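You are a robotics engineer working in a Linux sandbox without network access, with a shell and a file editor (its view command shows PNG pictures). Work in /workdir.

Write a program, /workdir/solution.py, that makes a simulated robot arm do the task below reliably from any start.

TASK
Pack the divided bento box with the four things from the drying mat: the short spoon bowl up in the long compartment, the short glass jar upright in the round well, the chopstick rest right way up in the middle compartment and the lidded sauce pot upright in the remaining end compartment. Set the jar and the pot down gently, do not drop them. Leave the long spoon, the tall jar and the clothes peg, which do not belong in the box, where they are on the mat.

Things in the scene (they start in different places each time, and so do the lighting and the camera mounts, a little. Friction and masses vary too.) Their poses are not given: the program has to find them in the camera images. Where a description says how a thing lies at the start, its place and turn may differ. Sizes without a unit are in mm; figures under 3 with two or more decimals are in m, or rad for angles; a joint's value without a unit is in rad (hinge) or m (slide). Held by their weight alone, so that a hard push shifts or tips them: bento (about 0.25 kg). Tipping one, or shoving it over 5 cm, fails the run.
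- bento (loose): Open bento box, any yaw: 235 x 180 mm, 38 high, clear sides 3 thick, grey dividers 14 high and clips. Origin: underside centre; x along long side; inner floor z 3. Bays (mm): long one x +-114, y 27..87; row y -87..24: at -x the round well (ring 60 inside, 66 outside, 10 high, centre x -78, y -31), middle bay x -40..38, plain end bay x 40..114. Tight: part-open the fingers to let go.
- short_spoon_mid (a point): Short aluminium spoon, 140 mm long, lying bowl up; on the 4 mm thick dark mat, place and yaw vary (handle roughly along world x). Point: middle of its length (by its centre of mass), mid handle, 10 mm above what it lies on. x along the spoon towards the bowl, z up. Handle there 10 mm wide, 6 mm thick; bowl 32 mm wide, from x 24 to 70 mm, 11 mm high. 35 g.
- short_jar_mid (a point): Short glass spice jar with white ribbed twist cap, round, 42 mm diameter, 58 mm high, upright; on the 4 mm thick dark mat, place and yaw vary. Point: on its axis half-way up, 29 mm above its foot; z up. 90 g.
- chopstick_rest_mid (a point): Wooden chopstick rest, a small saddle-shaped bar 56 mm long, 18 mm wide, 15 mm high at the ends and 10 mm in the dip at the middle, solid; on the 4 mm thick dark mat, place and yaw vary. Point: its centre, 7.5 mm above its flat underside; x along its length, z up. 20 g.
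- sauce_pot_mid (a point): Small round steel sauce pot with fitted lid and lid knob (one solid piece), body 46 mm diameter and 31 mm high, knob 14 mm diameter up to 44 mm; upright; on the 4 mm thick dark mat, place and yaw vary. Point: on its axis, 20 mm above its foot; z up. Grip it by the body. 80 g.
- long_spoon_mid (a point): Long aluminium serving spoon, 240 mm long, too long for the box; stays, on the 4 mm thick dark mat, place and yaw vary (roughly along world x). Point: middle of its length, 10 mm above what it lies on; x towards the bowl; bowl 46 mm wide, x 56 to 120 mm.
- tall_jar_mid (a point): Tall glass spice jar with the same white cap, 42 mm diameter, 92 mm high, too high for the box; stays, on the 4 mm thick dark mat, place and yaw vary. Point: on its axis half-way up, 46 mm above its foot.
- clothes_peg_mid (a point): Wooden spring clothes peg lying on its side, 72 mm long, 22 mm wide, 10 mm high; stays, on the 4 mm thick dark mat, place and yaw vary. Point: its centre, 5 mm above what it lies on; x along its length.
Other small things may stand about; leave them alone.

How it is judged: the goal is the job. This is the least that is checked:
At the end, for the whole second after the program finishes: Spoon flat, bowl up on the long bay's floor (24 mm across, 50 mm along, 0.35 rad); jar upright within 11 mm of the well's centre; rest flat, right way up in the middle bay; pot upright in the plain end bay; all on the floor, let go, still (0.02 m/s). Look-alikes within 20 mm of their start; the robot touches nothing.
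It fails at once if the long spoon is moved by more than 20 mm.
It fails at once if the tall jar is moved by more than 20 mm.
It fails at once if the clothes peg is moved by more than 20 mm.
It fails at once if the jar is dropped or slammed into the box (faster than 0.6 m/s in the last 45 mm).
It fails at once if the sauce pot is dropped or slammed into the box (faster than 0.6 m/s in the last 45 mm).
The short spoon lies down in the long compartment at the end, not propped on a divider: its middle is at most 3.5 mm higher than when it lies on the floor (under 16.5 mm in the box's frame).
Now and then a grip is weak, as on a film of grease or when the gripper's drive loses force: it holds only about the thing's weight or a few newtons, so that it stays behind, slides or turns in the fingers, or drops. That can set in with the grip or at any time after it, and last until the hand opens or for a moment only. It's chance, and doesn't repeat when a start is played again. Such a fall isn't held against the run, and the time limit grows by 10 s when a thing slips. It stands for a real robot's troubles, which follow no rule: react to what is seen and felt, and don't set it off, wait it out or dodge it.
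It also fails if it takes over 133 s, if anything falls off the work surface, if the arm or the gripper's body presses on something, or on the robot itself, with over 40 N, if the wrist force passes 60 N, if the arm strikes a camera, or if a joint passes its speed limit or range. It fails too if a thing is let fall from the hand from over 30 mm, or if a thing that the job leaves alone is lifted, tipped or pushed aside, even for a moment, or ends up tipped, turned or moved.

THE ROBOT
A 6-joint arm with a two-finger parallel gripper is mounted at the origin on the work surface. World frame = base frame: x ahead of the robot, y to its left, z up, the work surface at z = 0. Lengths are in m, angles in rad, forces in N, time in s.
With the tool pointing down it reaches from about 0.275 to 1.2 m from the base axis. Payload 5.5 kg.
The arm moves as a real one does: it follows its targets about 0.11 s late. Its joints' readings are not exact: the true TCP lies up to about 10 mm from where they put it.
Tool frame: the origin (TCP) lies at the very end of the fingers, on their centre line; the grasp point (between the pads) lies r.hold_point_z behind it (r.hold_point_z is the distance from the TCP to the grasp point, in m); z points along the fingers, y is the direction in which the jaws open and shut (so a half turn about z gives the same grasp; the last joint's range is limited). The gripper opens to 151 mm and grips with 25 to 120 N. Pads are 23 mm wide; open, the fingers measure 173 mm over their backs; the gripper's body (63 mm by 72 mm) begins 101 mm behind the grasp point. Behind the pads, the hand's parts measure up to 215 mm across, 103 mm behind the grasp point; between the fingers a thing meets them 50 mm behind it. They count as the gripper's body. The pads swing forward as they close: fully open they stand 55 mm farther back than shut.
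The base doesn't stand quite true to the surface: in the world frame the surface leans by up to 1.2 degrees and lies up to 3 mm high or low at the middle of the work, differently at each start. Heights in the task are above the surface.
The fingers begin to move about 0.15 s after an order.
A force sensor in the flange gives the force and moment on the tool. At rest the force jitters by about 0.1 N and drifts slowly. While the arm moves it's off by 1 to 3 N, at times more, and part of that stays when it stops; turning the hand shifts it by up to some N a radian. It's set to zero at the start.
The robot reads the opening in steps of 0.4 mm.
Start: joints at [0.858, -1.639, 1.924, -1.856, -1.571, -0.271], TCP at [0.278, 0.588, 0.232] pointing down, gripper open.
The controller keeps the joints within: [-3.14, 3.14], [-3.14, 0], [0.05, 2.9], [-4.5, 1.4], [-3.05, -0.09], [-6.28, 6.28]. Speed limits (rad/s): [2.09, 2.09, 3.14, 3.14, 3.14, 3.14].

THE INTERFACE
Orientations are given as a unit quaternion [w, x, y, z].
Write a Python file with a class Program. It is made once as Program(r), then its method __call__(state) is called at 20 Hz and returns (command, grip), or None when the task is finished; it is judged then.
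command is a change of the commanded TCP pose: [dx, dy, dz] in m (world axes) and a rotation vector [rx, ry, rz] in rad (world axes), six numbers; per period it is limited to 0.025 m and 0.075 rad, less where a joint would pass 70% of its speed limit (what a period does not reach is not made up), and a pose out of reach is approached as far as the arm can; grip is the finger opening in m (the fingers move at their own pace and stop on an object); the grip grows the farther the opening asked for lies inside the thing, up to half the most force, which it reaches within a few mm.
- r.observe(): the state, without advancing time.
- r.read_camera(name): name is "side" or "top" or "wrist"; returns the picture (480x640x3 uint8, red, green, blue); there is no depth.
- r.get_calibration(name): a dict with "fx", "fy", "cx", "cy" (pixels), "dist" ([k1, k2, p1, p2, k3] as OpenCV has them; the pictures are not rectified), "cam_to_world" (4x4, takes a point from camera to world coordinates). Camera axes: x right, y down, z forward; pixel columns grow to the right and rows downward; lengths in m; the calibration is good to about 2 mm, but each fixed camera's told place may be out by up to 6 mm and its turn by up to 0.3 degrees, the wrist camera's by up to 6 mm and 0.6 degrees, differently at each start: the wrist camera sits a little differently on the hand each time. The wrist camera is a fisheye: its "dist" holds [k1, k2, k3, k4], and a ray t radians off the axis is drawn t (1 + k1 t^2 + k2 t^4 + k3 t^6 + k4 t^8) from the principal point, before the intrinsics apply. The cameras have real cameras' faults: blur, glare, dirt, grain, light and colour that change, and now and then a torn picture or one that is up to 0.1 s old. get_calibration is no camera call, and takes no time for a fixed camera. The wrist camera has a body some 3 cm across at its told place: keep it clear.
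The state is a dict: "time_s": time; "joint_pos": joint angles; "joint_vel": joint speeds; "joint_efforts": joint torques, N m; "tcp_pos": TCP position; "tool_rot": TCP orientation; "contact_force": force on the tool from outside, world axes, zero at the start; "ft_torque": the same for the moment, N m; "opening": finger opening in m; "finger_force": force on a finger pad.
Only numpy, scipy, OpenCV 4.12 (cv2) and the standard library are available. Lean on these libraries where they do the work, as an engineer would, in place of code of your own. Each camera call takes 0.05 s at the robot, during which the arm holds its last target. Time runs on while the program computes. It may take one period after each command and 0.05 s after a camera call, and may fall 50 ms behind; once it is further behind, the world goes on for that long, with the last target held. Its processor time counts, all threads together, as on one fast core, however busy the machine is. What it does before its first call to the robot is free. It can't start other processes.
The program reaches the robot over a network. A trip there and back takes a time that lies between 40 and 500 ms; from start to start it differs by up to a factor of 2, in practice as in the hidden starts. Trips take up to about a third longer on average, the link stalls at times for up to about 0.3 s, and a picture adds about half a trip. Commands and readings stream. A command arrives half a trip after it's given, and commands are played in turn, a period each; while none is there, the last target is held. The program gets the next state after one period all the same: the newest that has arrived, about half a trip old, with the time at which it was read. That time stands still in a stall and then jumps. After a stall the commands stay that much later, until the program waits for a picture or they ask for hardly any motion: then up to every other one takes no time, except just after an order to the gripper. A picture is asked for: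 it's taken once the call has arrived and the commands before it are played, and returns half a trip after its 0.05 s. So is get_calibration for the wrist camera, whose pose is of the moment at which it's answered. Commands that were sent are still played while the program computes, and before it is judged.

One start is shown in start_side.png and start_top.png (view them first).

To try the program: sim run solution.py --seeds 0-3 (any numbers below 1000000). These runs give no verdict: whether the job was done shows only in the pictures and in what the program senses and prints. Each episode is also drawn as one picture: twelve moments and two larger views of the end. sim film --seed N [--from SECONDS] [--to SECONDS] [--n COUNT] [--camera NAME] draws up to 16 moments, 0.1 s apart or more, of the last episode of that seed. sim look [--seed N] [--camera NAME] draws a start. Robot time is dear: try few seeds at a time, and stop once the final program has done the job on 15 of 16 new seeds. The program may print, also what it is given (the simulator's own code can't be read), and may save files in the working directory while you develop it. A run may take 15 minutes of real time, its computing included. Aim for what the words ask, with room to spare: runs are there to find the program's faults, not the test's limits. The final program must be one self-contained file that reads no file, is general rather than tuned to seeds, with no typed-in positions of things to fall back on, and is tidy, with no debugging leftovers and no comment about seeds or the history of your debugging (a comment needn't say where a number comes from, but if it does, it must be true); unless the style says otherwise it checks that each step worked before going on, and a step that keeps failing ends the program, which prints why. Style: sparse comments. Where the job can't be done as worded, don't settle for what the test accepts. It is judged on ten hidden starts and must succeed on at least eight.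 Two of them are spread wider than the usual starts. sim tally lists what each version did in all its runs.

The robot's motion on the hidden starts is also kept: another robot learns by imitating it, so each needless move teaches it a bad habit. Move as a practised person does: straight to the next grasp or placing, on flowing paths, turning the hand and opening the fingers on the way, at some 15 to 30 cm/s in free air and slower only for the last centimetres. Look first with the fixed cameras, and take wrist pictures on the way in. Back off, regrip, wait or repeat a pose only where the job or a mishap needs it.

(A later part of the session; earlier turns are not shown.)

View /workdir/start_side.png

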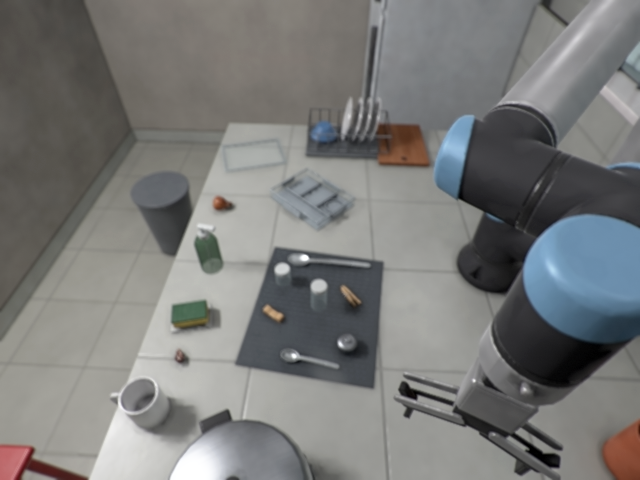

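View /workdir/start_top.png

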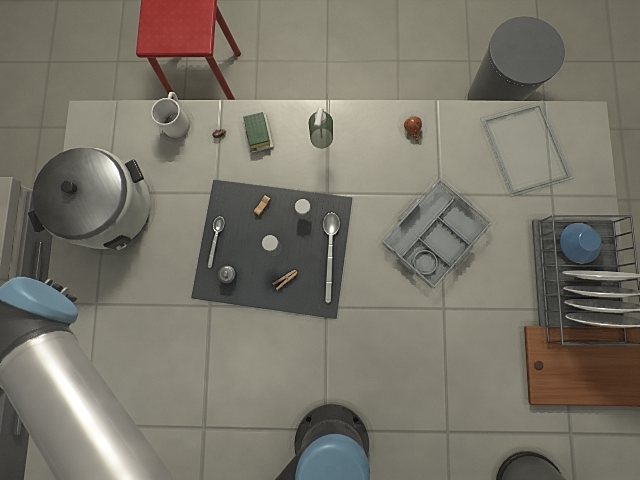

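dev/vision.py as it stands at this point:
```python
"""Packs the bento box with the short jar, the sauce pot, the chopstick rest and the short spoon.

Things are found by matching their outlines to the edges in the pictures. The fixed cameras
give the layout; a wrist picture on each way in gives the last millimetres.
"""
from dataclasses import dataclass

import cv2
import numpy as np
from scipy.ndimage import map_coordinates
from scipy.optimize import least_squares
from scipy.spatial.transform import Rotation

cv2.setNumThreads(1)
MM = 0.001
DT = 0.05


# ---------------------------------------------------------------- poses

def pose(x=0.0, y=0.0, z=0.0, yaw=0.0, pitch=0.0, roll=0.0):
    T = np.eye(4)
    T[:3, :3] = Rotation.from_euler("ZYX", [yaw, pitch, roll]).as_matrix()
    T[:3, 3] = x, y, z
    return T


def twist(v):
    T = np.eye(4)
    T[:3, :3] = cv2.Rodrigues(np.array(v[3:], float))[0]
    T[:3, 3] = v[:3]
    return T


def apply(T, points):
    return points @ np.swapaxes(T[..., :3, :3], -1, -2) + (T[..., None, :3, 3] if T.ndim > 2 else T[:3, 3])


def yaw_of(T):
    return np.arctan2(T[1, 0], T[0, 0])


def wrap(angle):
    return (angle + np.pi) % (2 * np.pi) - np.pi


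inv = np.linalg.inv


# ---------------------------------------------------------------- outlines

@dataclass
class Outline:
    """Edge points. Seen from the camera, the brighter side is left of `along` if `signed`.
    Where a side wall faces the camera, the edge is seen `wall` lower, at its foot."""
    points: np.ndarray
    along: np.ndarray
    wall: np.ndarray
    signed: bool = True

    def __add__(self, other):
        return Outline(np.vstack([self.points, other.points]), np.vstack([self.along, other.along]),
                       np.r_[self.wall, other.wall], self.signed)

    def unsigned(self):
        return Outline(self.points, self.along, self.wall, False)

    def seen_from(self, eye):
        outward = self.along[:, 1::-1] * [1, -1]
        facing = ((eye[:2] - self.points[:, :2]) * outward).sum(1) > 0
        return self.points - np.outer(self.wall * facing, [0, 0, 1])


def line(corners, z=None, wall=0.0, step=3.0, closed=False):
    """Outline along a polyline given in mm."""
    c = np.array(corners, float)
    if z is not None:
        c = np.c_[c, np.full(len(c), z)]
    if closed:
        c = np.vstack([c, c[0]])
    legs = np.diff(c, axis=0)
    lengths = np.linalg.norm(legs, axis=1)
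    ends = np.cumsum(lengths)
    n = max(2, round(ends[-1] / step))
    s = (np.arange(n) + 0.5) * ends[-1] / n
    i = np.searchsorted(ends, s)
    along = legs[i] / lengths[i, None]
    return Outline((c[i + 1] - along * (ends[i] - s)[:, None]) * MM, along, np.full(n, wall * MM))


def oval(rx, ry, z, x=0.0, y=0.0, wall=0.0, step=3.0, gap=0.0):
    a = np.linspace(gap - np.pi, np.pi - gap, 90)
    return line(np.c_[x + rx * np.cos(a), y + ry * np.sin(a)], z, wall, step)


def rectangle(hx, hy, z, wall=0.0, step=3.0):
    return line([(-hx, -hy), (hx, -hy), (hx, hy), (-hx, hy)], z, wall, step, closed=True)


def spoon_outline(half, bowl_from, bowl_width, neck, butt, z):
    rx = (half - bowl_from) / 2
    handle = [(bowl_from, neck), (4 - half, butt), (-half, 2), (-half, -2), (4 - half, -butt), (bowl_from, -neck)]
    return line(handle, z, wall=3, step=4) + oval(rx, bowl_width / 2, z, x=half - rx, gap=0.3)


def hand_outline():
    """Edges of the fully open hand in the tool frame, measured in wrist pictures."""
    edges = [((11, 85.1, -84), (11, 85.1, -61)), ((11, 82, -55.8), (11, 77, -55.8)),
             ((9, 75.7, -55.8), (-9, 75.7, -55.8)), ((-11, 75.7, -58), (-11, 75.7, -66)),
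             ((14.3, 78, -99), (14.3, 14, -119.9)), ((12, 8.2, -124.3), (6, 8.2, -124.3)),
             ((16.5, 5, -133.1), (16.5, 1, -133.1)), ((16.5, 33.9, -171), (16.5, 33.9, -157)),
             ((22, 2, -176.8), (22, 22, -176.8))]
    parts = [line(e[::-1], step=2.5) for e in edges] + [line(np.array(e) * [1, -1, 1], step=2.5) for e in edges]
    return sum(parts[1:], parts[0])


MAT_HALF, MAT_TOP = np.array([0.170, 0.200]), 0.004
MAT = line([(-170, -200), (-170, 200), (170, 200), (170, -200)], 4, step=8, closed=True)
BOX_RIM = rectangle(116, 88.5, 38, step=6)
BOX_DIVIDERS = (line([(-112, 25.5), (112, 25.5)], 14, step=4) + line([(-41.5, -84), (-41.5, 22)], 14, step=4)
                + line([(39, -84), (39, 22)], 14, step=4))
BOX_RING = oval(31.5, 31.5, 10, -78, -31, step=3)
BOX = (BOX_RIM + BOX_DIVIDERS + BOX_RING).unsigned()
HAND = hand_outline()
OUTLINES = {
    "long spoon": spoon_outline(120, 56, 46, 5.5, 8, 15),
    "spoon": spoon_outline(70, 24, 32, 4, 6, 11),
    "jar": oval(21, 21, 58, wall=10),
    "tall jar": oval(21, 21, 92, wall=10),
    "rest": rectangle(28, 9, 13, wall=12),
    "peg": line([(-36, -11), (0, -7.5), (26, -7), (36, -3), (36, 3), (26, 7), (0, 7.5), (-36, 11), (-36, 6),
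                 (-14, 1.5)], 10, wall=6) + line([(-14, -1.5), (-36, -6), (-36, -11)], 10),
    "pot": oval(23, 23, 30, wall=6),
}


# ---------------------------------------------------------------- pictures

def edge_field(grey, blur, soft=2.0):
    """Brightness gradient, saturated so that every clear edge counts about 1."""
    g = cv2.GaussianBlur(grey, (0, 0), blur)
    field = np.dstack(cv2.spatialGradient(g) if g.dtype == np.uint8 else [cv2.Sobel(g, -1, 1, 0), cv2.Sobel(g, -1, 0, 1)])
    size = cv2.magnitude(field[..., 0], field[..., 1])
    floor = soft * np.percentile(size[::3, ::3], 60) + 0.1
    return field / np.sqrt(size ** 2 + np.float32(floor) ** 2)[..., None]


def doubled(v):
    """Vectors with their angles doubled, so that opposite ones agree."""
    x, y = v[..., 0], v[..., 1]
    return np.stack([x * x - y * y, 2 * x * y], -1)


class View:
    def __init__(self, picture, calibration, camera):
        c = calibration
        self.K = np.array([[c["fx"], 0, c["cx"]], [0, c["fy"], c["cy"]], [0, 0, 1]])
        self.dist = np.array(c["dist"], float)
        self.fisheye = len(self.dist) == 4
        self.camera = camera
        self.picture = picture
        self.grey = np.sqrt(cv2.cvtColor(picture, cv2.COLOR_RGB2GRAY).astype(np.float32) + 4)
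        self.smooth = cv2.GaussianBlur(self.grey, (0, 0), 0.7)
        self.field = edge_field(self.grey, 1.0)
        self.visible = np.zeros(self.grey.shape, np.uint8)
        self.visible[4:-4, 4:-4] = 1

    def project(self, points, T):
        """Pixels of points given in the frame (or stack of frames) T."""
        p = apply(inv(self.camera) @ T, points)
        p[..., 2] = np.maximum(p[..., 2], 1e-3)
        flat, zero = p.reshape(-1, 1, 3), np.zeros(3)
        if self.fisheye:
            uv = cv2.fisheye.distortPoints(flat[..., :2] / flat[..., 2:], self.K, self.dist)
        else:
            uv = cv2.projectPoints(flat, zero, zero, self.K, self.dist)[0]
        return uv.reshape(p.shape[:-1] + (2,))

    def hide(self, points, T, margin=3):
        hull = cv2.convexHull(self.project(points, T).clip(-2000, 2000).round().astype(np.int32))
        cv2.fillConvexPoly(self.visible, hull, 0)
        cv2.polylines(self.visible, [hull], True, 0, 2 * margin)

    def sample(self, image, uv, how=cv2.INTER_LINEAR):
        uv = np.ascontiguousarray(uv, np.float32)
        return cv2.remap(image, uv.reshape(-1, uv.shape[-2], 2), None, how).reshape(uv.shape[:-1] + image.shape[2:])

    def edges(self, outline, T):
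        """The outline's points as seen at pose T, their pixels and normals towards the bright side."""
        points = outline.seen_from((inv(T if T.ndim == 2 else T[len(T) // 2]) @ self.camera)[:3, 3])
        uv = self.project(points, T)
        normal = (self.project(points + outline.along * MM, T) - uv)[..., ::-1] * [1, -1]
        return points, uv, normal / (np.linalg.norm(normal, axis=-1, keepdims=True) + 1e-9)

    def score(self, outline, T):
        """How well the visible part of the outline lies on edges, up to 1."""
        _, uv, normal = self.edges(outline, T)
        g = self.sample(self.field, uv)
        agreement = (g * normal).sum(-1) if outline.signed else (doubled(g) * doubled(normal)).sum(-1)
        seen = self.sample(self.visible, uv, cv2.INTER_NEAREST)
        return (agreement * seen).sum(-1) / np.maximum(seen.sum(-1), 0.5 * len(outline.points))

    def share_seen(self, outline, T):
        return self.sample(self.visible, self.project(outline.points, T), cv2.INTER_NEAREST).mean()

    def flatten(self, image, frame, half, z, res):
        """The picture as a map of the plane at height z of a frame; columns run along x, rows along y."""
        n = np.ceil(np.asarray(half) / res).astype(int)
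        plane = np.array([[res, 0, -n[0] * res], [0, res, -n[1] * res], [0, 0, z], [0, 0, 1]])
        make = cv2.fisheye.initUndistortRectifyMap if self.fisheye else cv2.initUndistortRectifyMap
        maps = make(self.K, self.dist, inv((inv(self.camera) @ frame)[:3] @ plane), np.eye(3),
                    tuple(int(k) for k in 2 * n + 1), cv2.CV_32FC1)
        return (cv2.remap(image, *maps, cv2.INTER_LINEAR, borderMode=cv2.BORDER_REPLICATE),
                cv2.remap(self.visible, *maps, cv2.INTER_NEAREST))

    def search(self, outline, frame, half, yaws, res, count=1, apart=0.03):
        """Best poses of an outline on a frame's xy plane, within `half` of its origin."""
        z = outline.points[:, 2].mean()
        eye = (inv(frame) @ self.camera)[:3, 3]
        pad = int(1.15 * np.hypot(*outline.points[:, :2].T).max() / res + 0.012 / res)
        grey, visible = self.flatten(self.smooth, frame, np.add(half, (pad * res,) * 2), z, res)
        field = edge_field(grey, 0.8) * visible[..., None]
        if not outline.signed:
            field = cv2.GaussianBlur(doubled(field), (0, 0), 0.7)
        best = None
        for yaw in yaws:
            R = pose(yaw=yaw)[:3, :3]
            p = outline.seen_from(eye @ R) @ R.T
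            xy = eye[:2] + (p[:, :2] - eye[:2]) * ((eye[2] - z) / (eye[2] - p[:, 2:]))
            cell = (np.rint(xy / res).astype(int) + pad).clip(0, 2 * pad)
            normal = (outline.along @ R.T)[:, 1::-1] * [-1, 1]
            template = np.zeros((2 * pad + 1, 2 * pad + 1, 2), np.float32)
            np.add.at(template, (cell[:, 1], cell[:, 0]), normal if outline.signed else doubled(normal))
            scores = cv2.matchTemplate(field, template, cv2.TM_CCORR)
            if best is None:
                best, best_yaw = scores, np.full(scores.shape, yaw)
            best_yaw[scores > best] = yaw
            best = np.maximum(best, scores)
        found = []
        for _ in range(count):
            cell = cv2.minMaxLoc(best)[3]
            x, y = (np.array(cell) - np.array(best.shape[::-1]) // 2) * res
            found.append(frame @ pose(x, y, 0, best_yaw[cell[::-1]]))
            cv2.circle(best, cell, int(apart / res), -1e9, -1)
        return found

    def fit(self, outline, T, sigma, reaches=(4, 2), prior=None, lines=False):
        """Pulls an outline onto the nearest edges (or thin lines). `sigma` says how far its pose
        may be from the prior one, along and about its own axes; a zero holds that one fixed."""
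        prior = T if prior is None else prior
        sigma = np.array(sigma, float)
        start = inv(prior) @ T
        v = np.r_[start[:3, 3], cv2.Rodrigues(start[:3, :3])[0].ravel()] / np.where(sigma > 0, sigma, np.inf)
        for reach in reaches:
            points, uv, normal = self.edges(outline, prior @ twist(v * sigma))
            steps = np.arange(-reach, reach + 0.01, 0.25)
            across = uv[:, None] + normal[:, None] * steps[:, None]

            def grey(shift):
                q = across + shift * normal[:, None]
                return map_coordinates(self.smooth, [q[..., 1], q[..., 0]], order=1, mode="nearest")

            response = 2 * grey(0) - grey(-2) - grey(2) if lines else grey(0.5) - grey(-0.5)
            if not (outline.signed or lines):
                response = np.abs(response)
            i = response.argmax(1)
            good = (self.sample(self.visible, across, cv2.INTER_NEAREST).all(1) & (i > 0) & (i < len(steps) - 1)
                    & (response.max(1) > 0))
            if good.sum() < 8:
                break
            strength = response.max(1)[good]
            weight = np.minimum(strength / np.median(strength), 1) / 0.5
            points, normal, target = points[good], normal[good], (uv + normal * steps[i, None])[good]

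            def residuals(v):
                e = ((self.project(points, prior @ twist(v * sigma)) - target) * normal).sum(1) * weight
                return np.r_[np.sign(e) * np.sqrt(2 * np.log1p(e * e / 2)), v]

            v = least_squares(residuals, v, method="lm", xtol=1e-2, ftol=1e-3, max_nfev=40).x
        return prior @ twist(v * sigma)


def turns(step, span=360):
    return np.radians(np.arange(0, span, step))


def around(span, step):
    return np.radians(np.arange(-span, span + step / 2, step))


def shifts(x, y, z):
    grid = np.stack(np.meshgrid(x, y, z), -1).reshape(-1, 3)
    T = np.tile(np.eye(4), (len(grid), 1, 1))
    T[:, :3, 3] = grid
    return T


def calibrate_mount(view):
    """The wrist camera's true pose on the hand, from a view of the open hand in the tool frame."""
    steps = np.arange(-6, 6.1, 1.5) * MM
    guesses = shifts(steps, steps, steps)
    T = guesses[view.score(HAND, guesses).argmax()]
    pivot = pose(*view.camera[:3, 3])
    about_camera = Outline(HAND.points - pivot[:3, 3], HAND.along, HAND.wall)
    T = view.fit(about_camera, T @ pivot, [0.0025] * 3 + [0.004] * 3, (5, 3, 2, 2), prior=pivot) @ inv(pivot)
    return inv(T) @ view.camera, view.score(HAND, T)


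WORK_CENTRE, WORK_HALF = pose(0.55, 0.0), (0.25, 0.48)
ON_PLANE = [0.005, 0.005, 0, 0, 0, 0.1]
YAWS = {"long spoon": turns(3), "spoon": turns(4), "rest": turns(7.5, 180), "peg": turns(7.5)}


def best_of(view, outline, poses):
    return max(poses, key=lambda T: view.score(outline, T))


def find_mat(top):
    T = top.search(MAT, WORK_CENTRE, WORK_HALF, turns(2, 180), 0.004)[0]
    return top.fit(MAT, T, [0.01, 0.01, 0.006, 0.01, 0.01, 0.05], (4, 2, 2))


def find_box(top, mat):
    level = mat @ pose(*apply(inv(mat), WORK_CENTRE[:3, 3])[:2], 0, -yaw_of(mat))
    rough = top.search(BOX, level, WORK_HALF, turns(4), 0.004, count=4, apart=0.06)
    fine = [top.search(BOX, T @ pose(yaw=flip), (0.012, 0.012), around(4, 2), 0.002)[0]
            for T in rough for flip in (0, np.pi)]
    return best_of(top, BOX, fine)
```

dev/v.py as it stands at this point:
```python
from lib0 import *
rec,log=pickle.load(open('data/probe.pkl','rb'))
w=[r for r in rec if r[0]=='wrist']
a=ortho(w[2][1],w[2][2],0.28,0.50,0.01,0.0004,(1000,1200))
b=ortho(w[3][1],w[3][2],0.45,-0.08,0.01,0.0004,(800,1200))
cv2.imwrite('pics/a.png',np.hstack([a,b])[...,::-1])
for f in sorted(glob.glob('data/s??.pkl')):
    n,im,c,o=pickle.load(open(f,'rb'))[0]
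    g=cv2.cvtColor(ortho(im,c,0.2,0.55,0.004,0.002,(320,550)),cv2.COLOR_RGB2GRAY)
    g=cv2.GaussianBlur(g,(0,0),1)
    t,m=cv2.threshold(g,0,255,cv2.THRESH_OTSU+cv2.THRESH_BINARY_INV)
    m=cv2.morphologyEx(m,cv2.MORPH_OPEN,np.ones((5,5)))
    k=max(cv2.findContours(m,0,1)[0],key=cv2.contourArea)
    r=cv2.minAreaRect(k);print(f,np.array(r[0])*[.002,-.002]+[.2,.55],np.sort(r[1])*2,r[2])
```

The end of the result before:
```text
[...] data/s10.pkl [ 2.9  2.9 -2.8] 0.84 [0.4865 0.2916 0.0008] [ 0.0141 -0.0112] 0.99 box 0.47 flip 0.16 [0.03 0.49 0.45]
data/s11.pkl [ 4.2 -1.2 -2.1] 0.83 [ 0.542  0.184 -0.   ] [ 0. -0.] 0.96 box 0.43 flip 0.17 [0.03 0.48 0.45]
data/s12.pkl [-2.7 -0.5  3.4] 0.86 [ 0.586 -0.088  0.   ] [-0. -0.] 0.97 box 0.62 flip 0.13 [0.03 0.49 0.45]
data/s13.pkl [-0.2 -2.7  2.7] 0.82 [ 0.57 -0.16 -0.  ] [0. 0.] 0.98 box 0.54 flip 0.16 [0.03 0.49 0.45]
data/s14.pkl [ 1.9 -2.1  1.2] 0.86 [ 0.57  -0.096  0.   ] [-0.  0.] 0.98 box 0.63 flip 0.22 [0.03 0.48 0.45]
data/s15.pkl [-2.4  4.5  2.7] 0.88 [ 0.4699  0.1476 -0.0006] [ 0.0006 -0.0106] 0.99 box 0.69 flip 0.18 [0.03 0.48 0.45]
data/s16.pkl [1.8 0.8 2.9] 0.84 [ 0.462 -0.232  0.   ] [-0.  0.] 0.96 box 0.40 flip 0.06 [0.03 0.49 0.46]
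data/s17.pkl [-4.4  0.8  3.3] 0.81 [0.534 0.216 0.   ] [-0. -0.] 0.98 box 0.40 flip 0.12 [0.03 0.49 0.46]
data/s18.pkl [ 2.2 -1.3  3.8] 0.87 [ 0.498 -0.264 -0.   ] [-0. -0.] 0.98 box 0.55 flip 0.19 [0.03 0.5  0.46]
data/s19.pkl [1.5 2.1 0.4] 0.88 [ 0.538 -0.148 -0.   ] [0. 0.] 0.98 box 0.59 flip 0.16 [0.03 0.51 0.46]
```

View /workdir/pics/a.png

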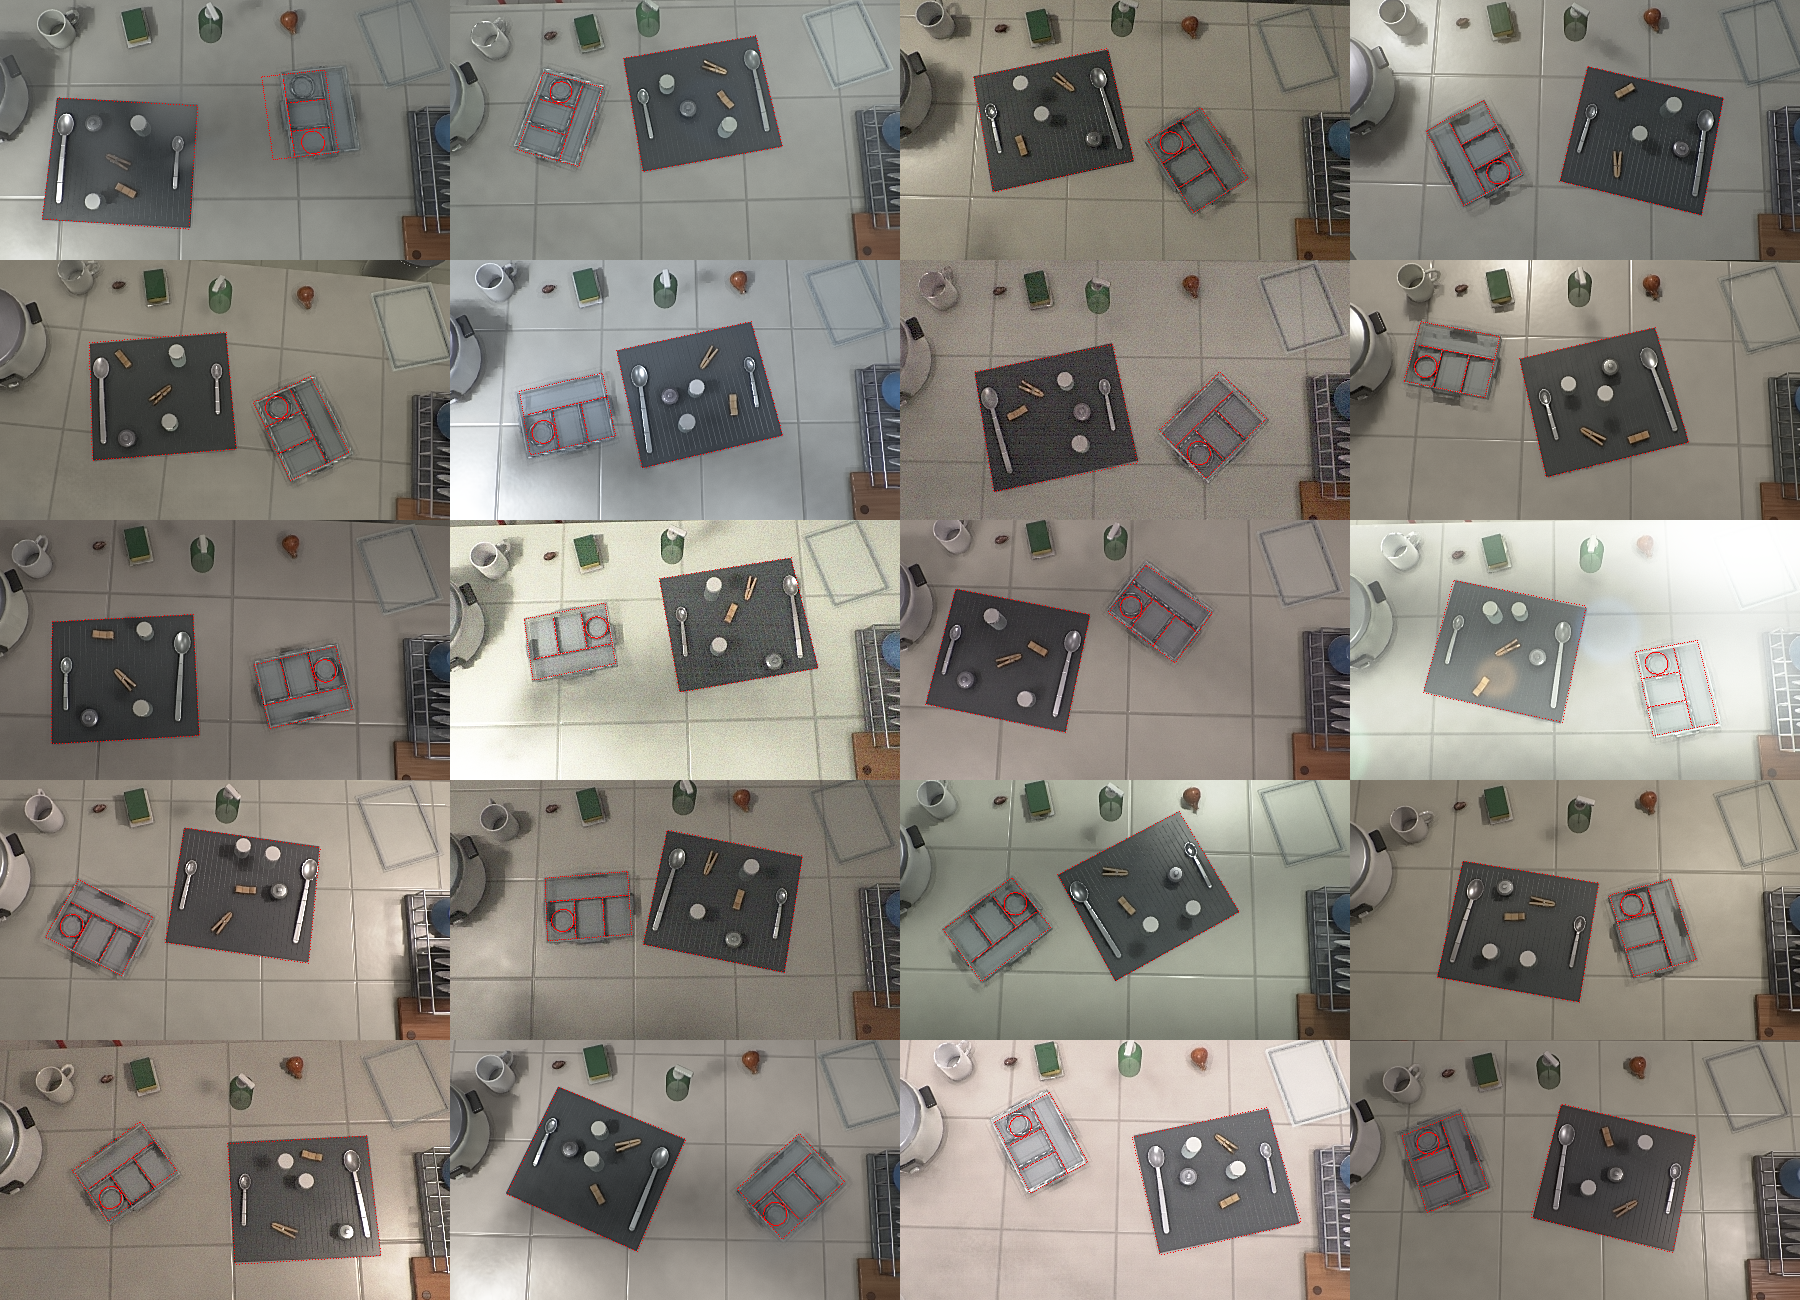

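```bash
cd /workdir; python3 - <<'E'
s=open('dev/vision.py').read()
s=s.replace("from scipy.optimize import least_squares\n","")
a=s.index("            def residuals(v):");b=s.index("        return prior @ twist(v * sigma)\n\n\ndef turns")
s=s[:a]+'''            for _ in range(3):
                nearby = np.array([prior @ twist(w * sigma) for w in np.vstack([v, v + 0.01 * np.eye(6)])])
                e = ((self.project(points, nearby) - target) * normal).sum(-1) * weight
                J = (e[1:] - e[0]) / 0.01
                robust = J / (1 + e[0] ** 2 / 2)
                v = v - np.linalg.solve(robust @ J.T + np.eye(6), robust @ e[0] + v)
'''+s[b:]
s=s.replace("np.dstack(cv2.spatialGradient(g) if g.dtype == np.uint8 else [cv2.Sobel(g, -1, 1, 0), cv2.Sobel(g, -1, 0, 1)])","np.dstack([cv2.Sobel(g, -1, 1, 0), cv2.Sobel(g, -1, 0, 1)])")
s=s.replace("        self.field = edge_field(self.grey, 1.0)\n","        self.field = edge_field(self.grey, 1.0)\n        self.lines = cv2.GaussianBlur(doubled(edge_field(self.grey, 0.6)), (0, 0), 0.9)\n")
s=s.replace('''        g = self.sample(self.field, uv)
        agreement = (g * normal).sum(-1) if outline.signed else (doubled(g) * doubled(normal)).sum(-1)
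''','''        field, wanted = (self.field, normal) if outline.signed else (self.lines, doubled(normal))
        agreement = (self.sample(field, uv) * wanted).sum(-1)
''')
a=s.index("    fine = [top.search(BOX")
s=s[:a]+'''    flips = [np.eye(4), pose(yaw=np.pi), pose(0, -0.063, 0, np.pi), pose(0, 0.051, 0, np.pi)]
    guesses = [rough[0] @ flip for flip in flips] + rough[1:]
    fine = [top.search(BOX, T, (0.012, 0.012), around(4, 2), 0.002)[0] for T in guesses]
    if DBG: print(np.round([top.score(BOX,T) for T in fine],2))
    return best_of(top, BOX, fine)


def find_things(top, side, mat):
    """Poses of the seven things in the mat's frame."""
    surface = mat @ pose(z=MAT_TOP)
    top.visible[:] = 0
    inner = top.project(rectangle(172, 202, 10).points, mat)
    inner = top.project(rectangle(164, 194, 4).points, mat)
    cv2.fillConvexPoly(top.visible, cv2.convexHull(inner.round().astype(np.int32)), 1)

    def take(name, frame=surface, half=MAT_HALF, hide=True):
        outline = OUTLINES[name]
        T = best_of(top, outline, top.search(outline, frame, half, YAWS.get(name, [0]), 0.002, count=2))
        T = top.fit(outline, T, ON_PLANE if name in YAWS else ON_PLANE[:5] + [0], (1.5,))
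        if DBG: print(name,'%.2f'%top.score(outline,T),end='; ')
        if hide:
            top.hide(np.vstack([outline.points, outline.points * [1, 1, 0]]), T, 2)
        return T

    found = {name: take(name) for name in ("long spoon", "spoon")}
    return found
DBG=1
'''
open('dev/vision.py','w').write(s)
E
cat > dev/t2.py <<'E'
from vision import *
import pickle,glob,time,sys
np.set_printoptions(precision=4,suppress=True,linewidth=200)
out=[];out2=[]
for f in sorted(glob.glob('data/s??.pkl')):
    rec=pickle.load(open(f,'rb'));t=time.time()
    top=View(rec[0][1],rec[0][2],rec[0][2]['cam_to_world']);side=View(rec[1][1],rec[1][2],rec[1][2]['cam_to_world'])
    mat=find_mat(top);box=find_box(top,mat)
    if abs(yaw_of(mat))>1.57: mat=mat@pose(yaw=np.pi)
    out.append(top.flatten(top.picture,mat,(0.18,0.21),0.01,0.001)[0])
    m2=side.fit(MAT,mat,[.01,.01,.006,.01,.01,.02],(8,4,2))
    out2.append(side.flatten(side.picture,m2,(0.18,0.21),0.03,0.001)[0])
    print(f,mat[:3,3],mat[:2,2],side.score(MAT,m2))
cv2.imwrite('pics/a.png',np.vstack([np.hstack(out[i:i+5]) for i in range(0,20,5)])[...,::-1])
cv2.imwrite('pics/b.png',np.vstack([np.hstack(out2[i:i+5]) for i in range(0,20,5)])[...,::-1])
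E
python3 dev/t2.py
```

View /workdir/pics/a.png

View /workdir/pics/b.png

```text
[0.45 0.18 0.33 0.11 0.22 0.31 0.24]
data/s00.pkl [0.4584 0.2501 0.0077] [ 0.0053 -0.0096] 0.9377608684186437
[0.48 0.16 0.31 0.07 0.31 0.22 0.21]
data/s01.pkl [ 0.6209 -0.1007 -0.0066] [ 0.0165 -0.002 ] 0.9641115446151995
[0.37 0.1  0.27 0.08 0.27 0.19 0.2 ]
data/s02.pkl [0.5759 0.1714 0.0052] [-0.0039 -0.0089] 0.9796222624394477
[0.58 0.23 0.37 0.13 0.37 0.31 0.29]
data/s03.pkl [ 0.5016 -0.201  -0.0016] [-0.0145 -0.0023] 0.9489262547473625
[0.47 0.22 0.33 0.14 0.32 0.26 0.25]
data/s04.pkl [ 0.5176  0.1672 -0.0048] [ 0.0091 -0.0006] 0.9616756048489653
[0.46 0.19 0.3  0.11 0.33 0.25 0.24]
data/s05.pkl [ 0.5256 -0.0994 -0.0072] [ 0.0004 -0.0138] 0.9719526577403503
[0.29 0.13 0.19 0.07 0.19 0.17 0.17]
data/s06.pkl [0.4722 0.16   0.0003] [ 0.0093 -0.0008] 0.9859141724629006
[0.62 0.21 0.41 0.16 0.4  0.41 0.27]
data/s07.pkl [ 0.5165 -0.0866 -0.0013] [-0.0105 -0.0143] 0.9697371587073583
[0.47 0.19 0.34 0.11 0.29 0.34 0.16]
data/s08.pkl [ 0.4541  0.2331 -0.0014] [-0.0014  0.0008] 0.8958981415197453
[0.42 0.14 0.23 0.07 0.2  0.23 0.22]
data/s09.pkl [ 0.6276 -0.2114 -0.0031] [0.0126 0.0067] 0.9758724401901756
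[0.41 0.19 0.26 0.1  0.26 0.24 0.22]
data/s10.pkl [0.4865 0.2916 0.0008] [ 0.0141 -0.0112] 0.9395244467765866
[ 0.33 -0.02  0.19  0.13  0.39  0.25  0.26]
data/s11.pkl [ 0.541   0.1838 -0.0029] [-0.0037  0.0071] 0.9823568034074294
[0.56 0.14 0.34 0.11 0.34 0.32 0.26]
data/s12.pkl [ 0.5881 -0.0871 -0.0017] [-0.011  0.002] 0.7601943543231418
[0.46 0.19 0.35 0.09 0.35 0.29 0.23]
data/s13.pkl [ 0.5687 -0.1602 -0.0008] [ 0.0035 -0.0037] 0.9840000629196269
[0.55 0.19 0.33 0.09 0.31 0.3  0.21]
data/s14.pkl [ 0.5691 -0.0952  0.0012] [-0.0105  0.0084] 0.9818003062864066
[0.62 0.19 0.41 0.15 0.41 0.34 0.29]
data/s15.pkl [ 0.4699  0.1477 -0.0007] [ 0.0006 -0.0107] 0.9802376552239145
[0.36 0.14 0.28 0.07 0.3  0.28 0.2 ]
data/s16.pkl [ 0.4638 -0.231   0.0048] [0.0085 0.0131] 0.9549376952364546
[ 0.28  0.13  0.14 -0.03  0.39  0.22  0.2 ]
data/s17.pkl [0.5349 0.2181 0.0008] [-0.0032 -0.0155] 0.9819094134712169
[0.5  0.16 0.31 0.08 0.3  0.28 0.26]
data/s18.pkl [ 0.5003 -0.2657 -0.0077] [-0.0096 -0.0063] 0.9820449630664432
[0.49 0.15 0.34 0.09 0.33 0.29 0.3 ]
data/s19.pkl [ 0.5385 -0.1496 -0.0038] [-0.0072 -0.0093] 0.9717878419740955
```

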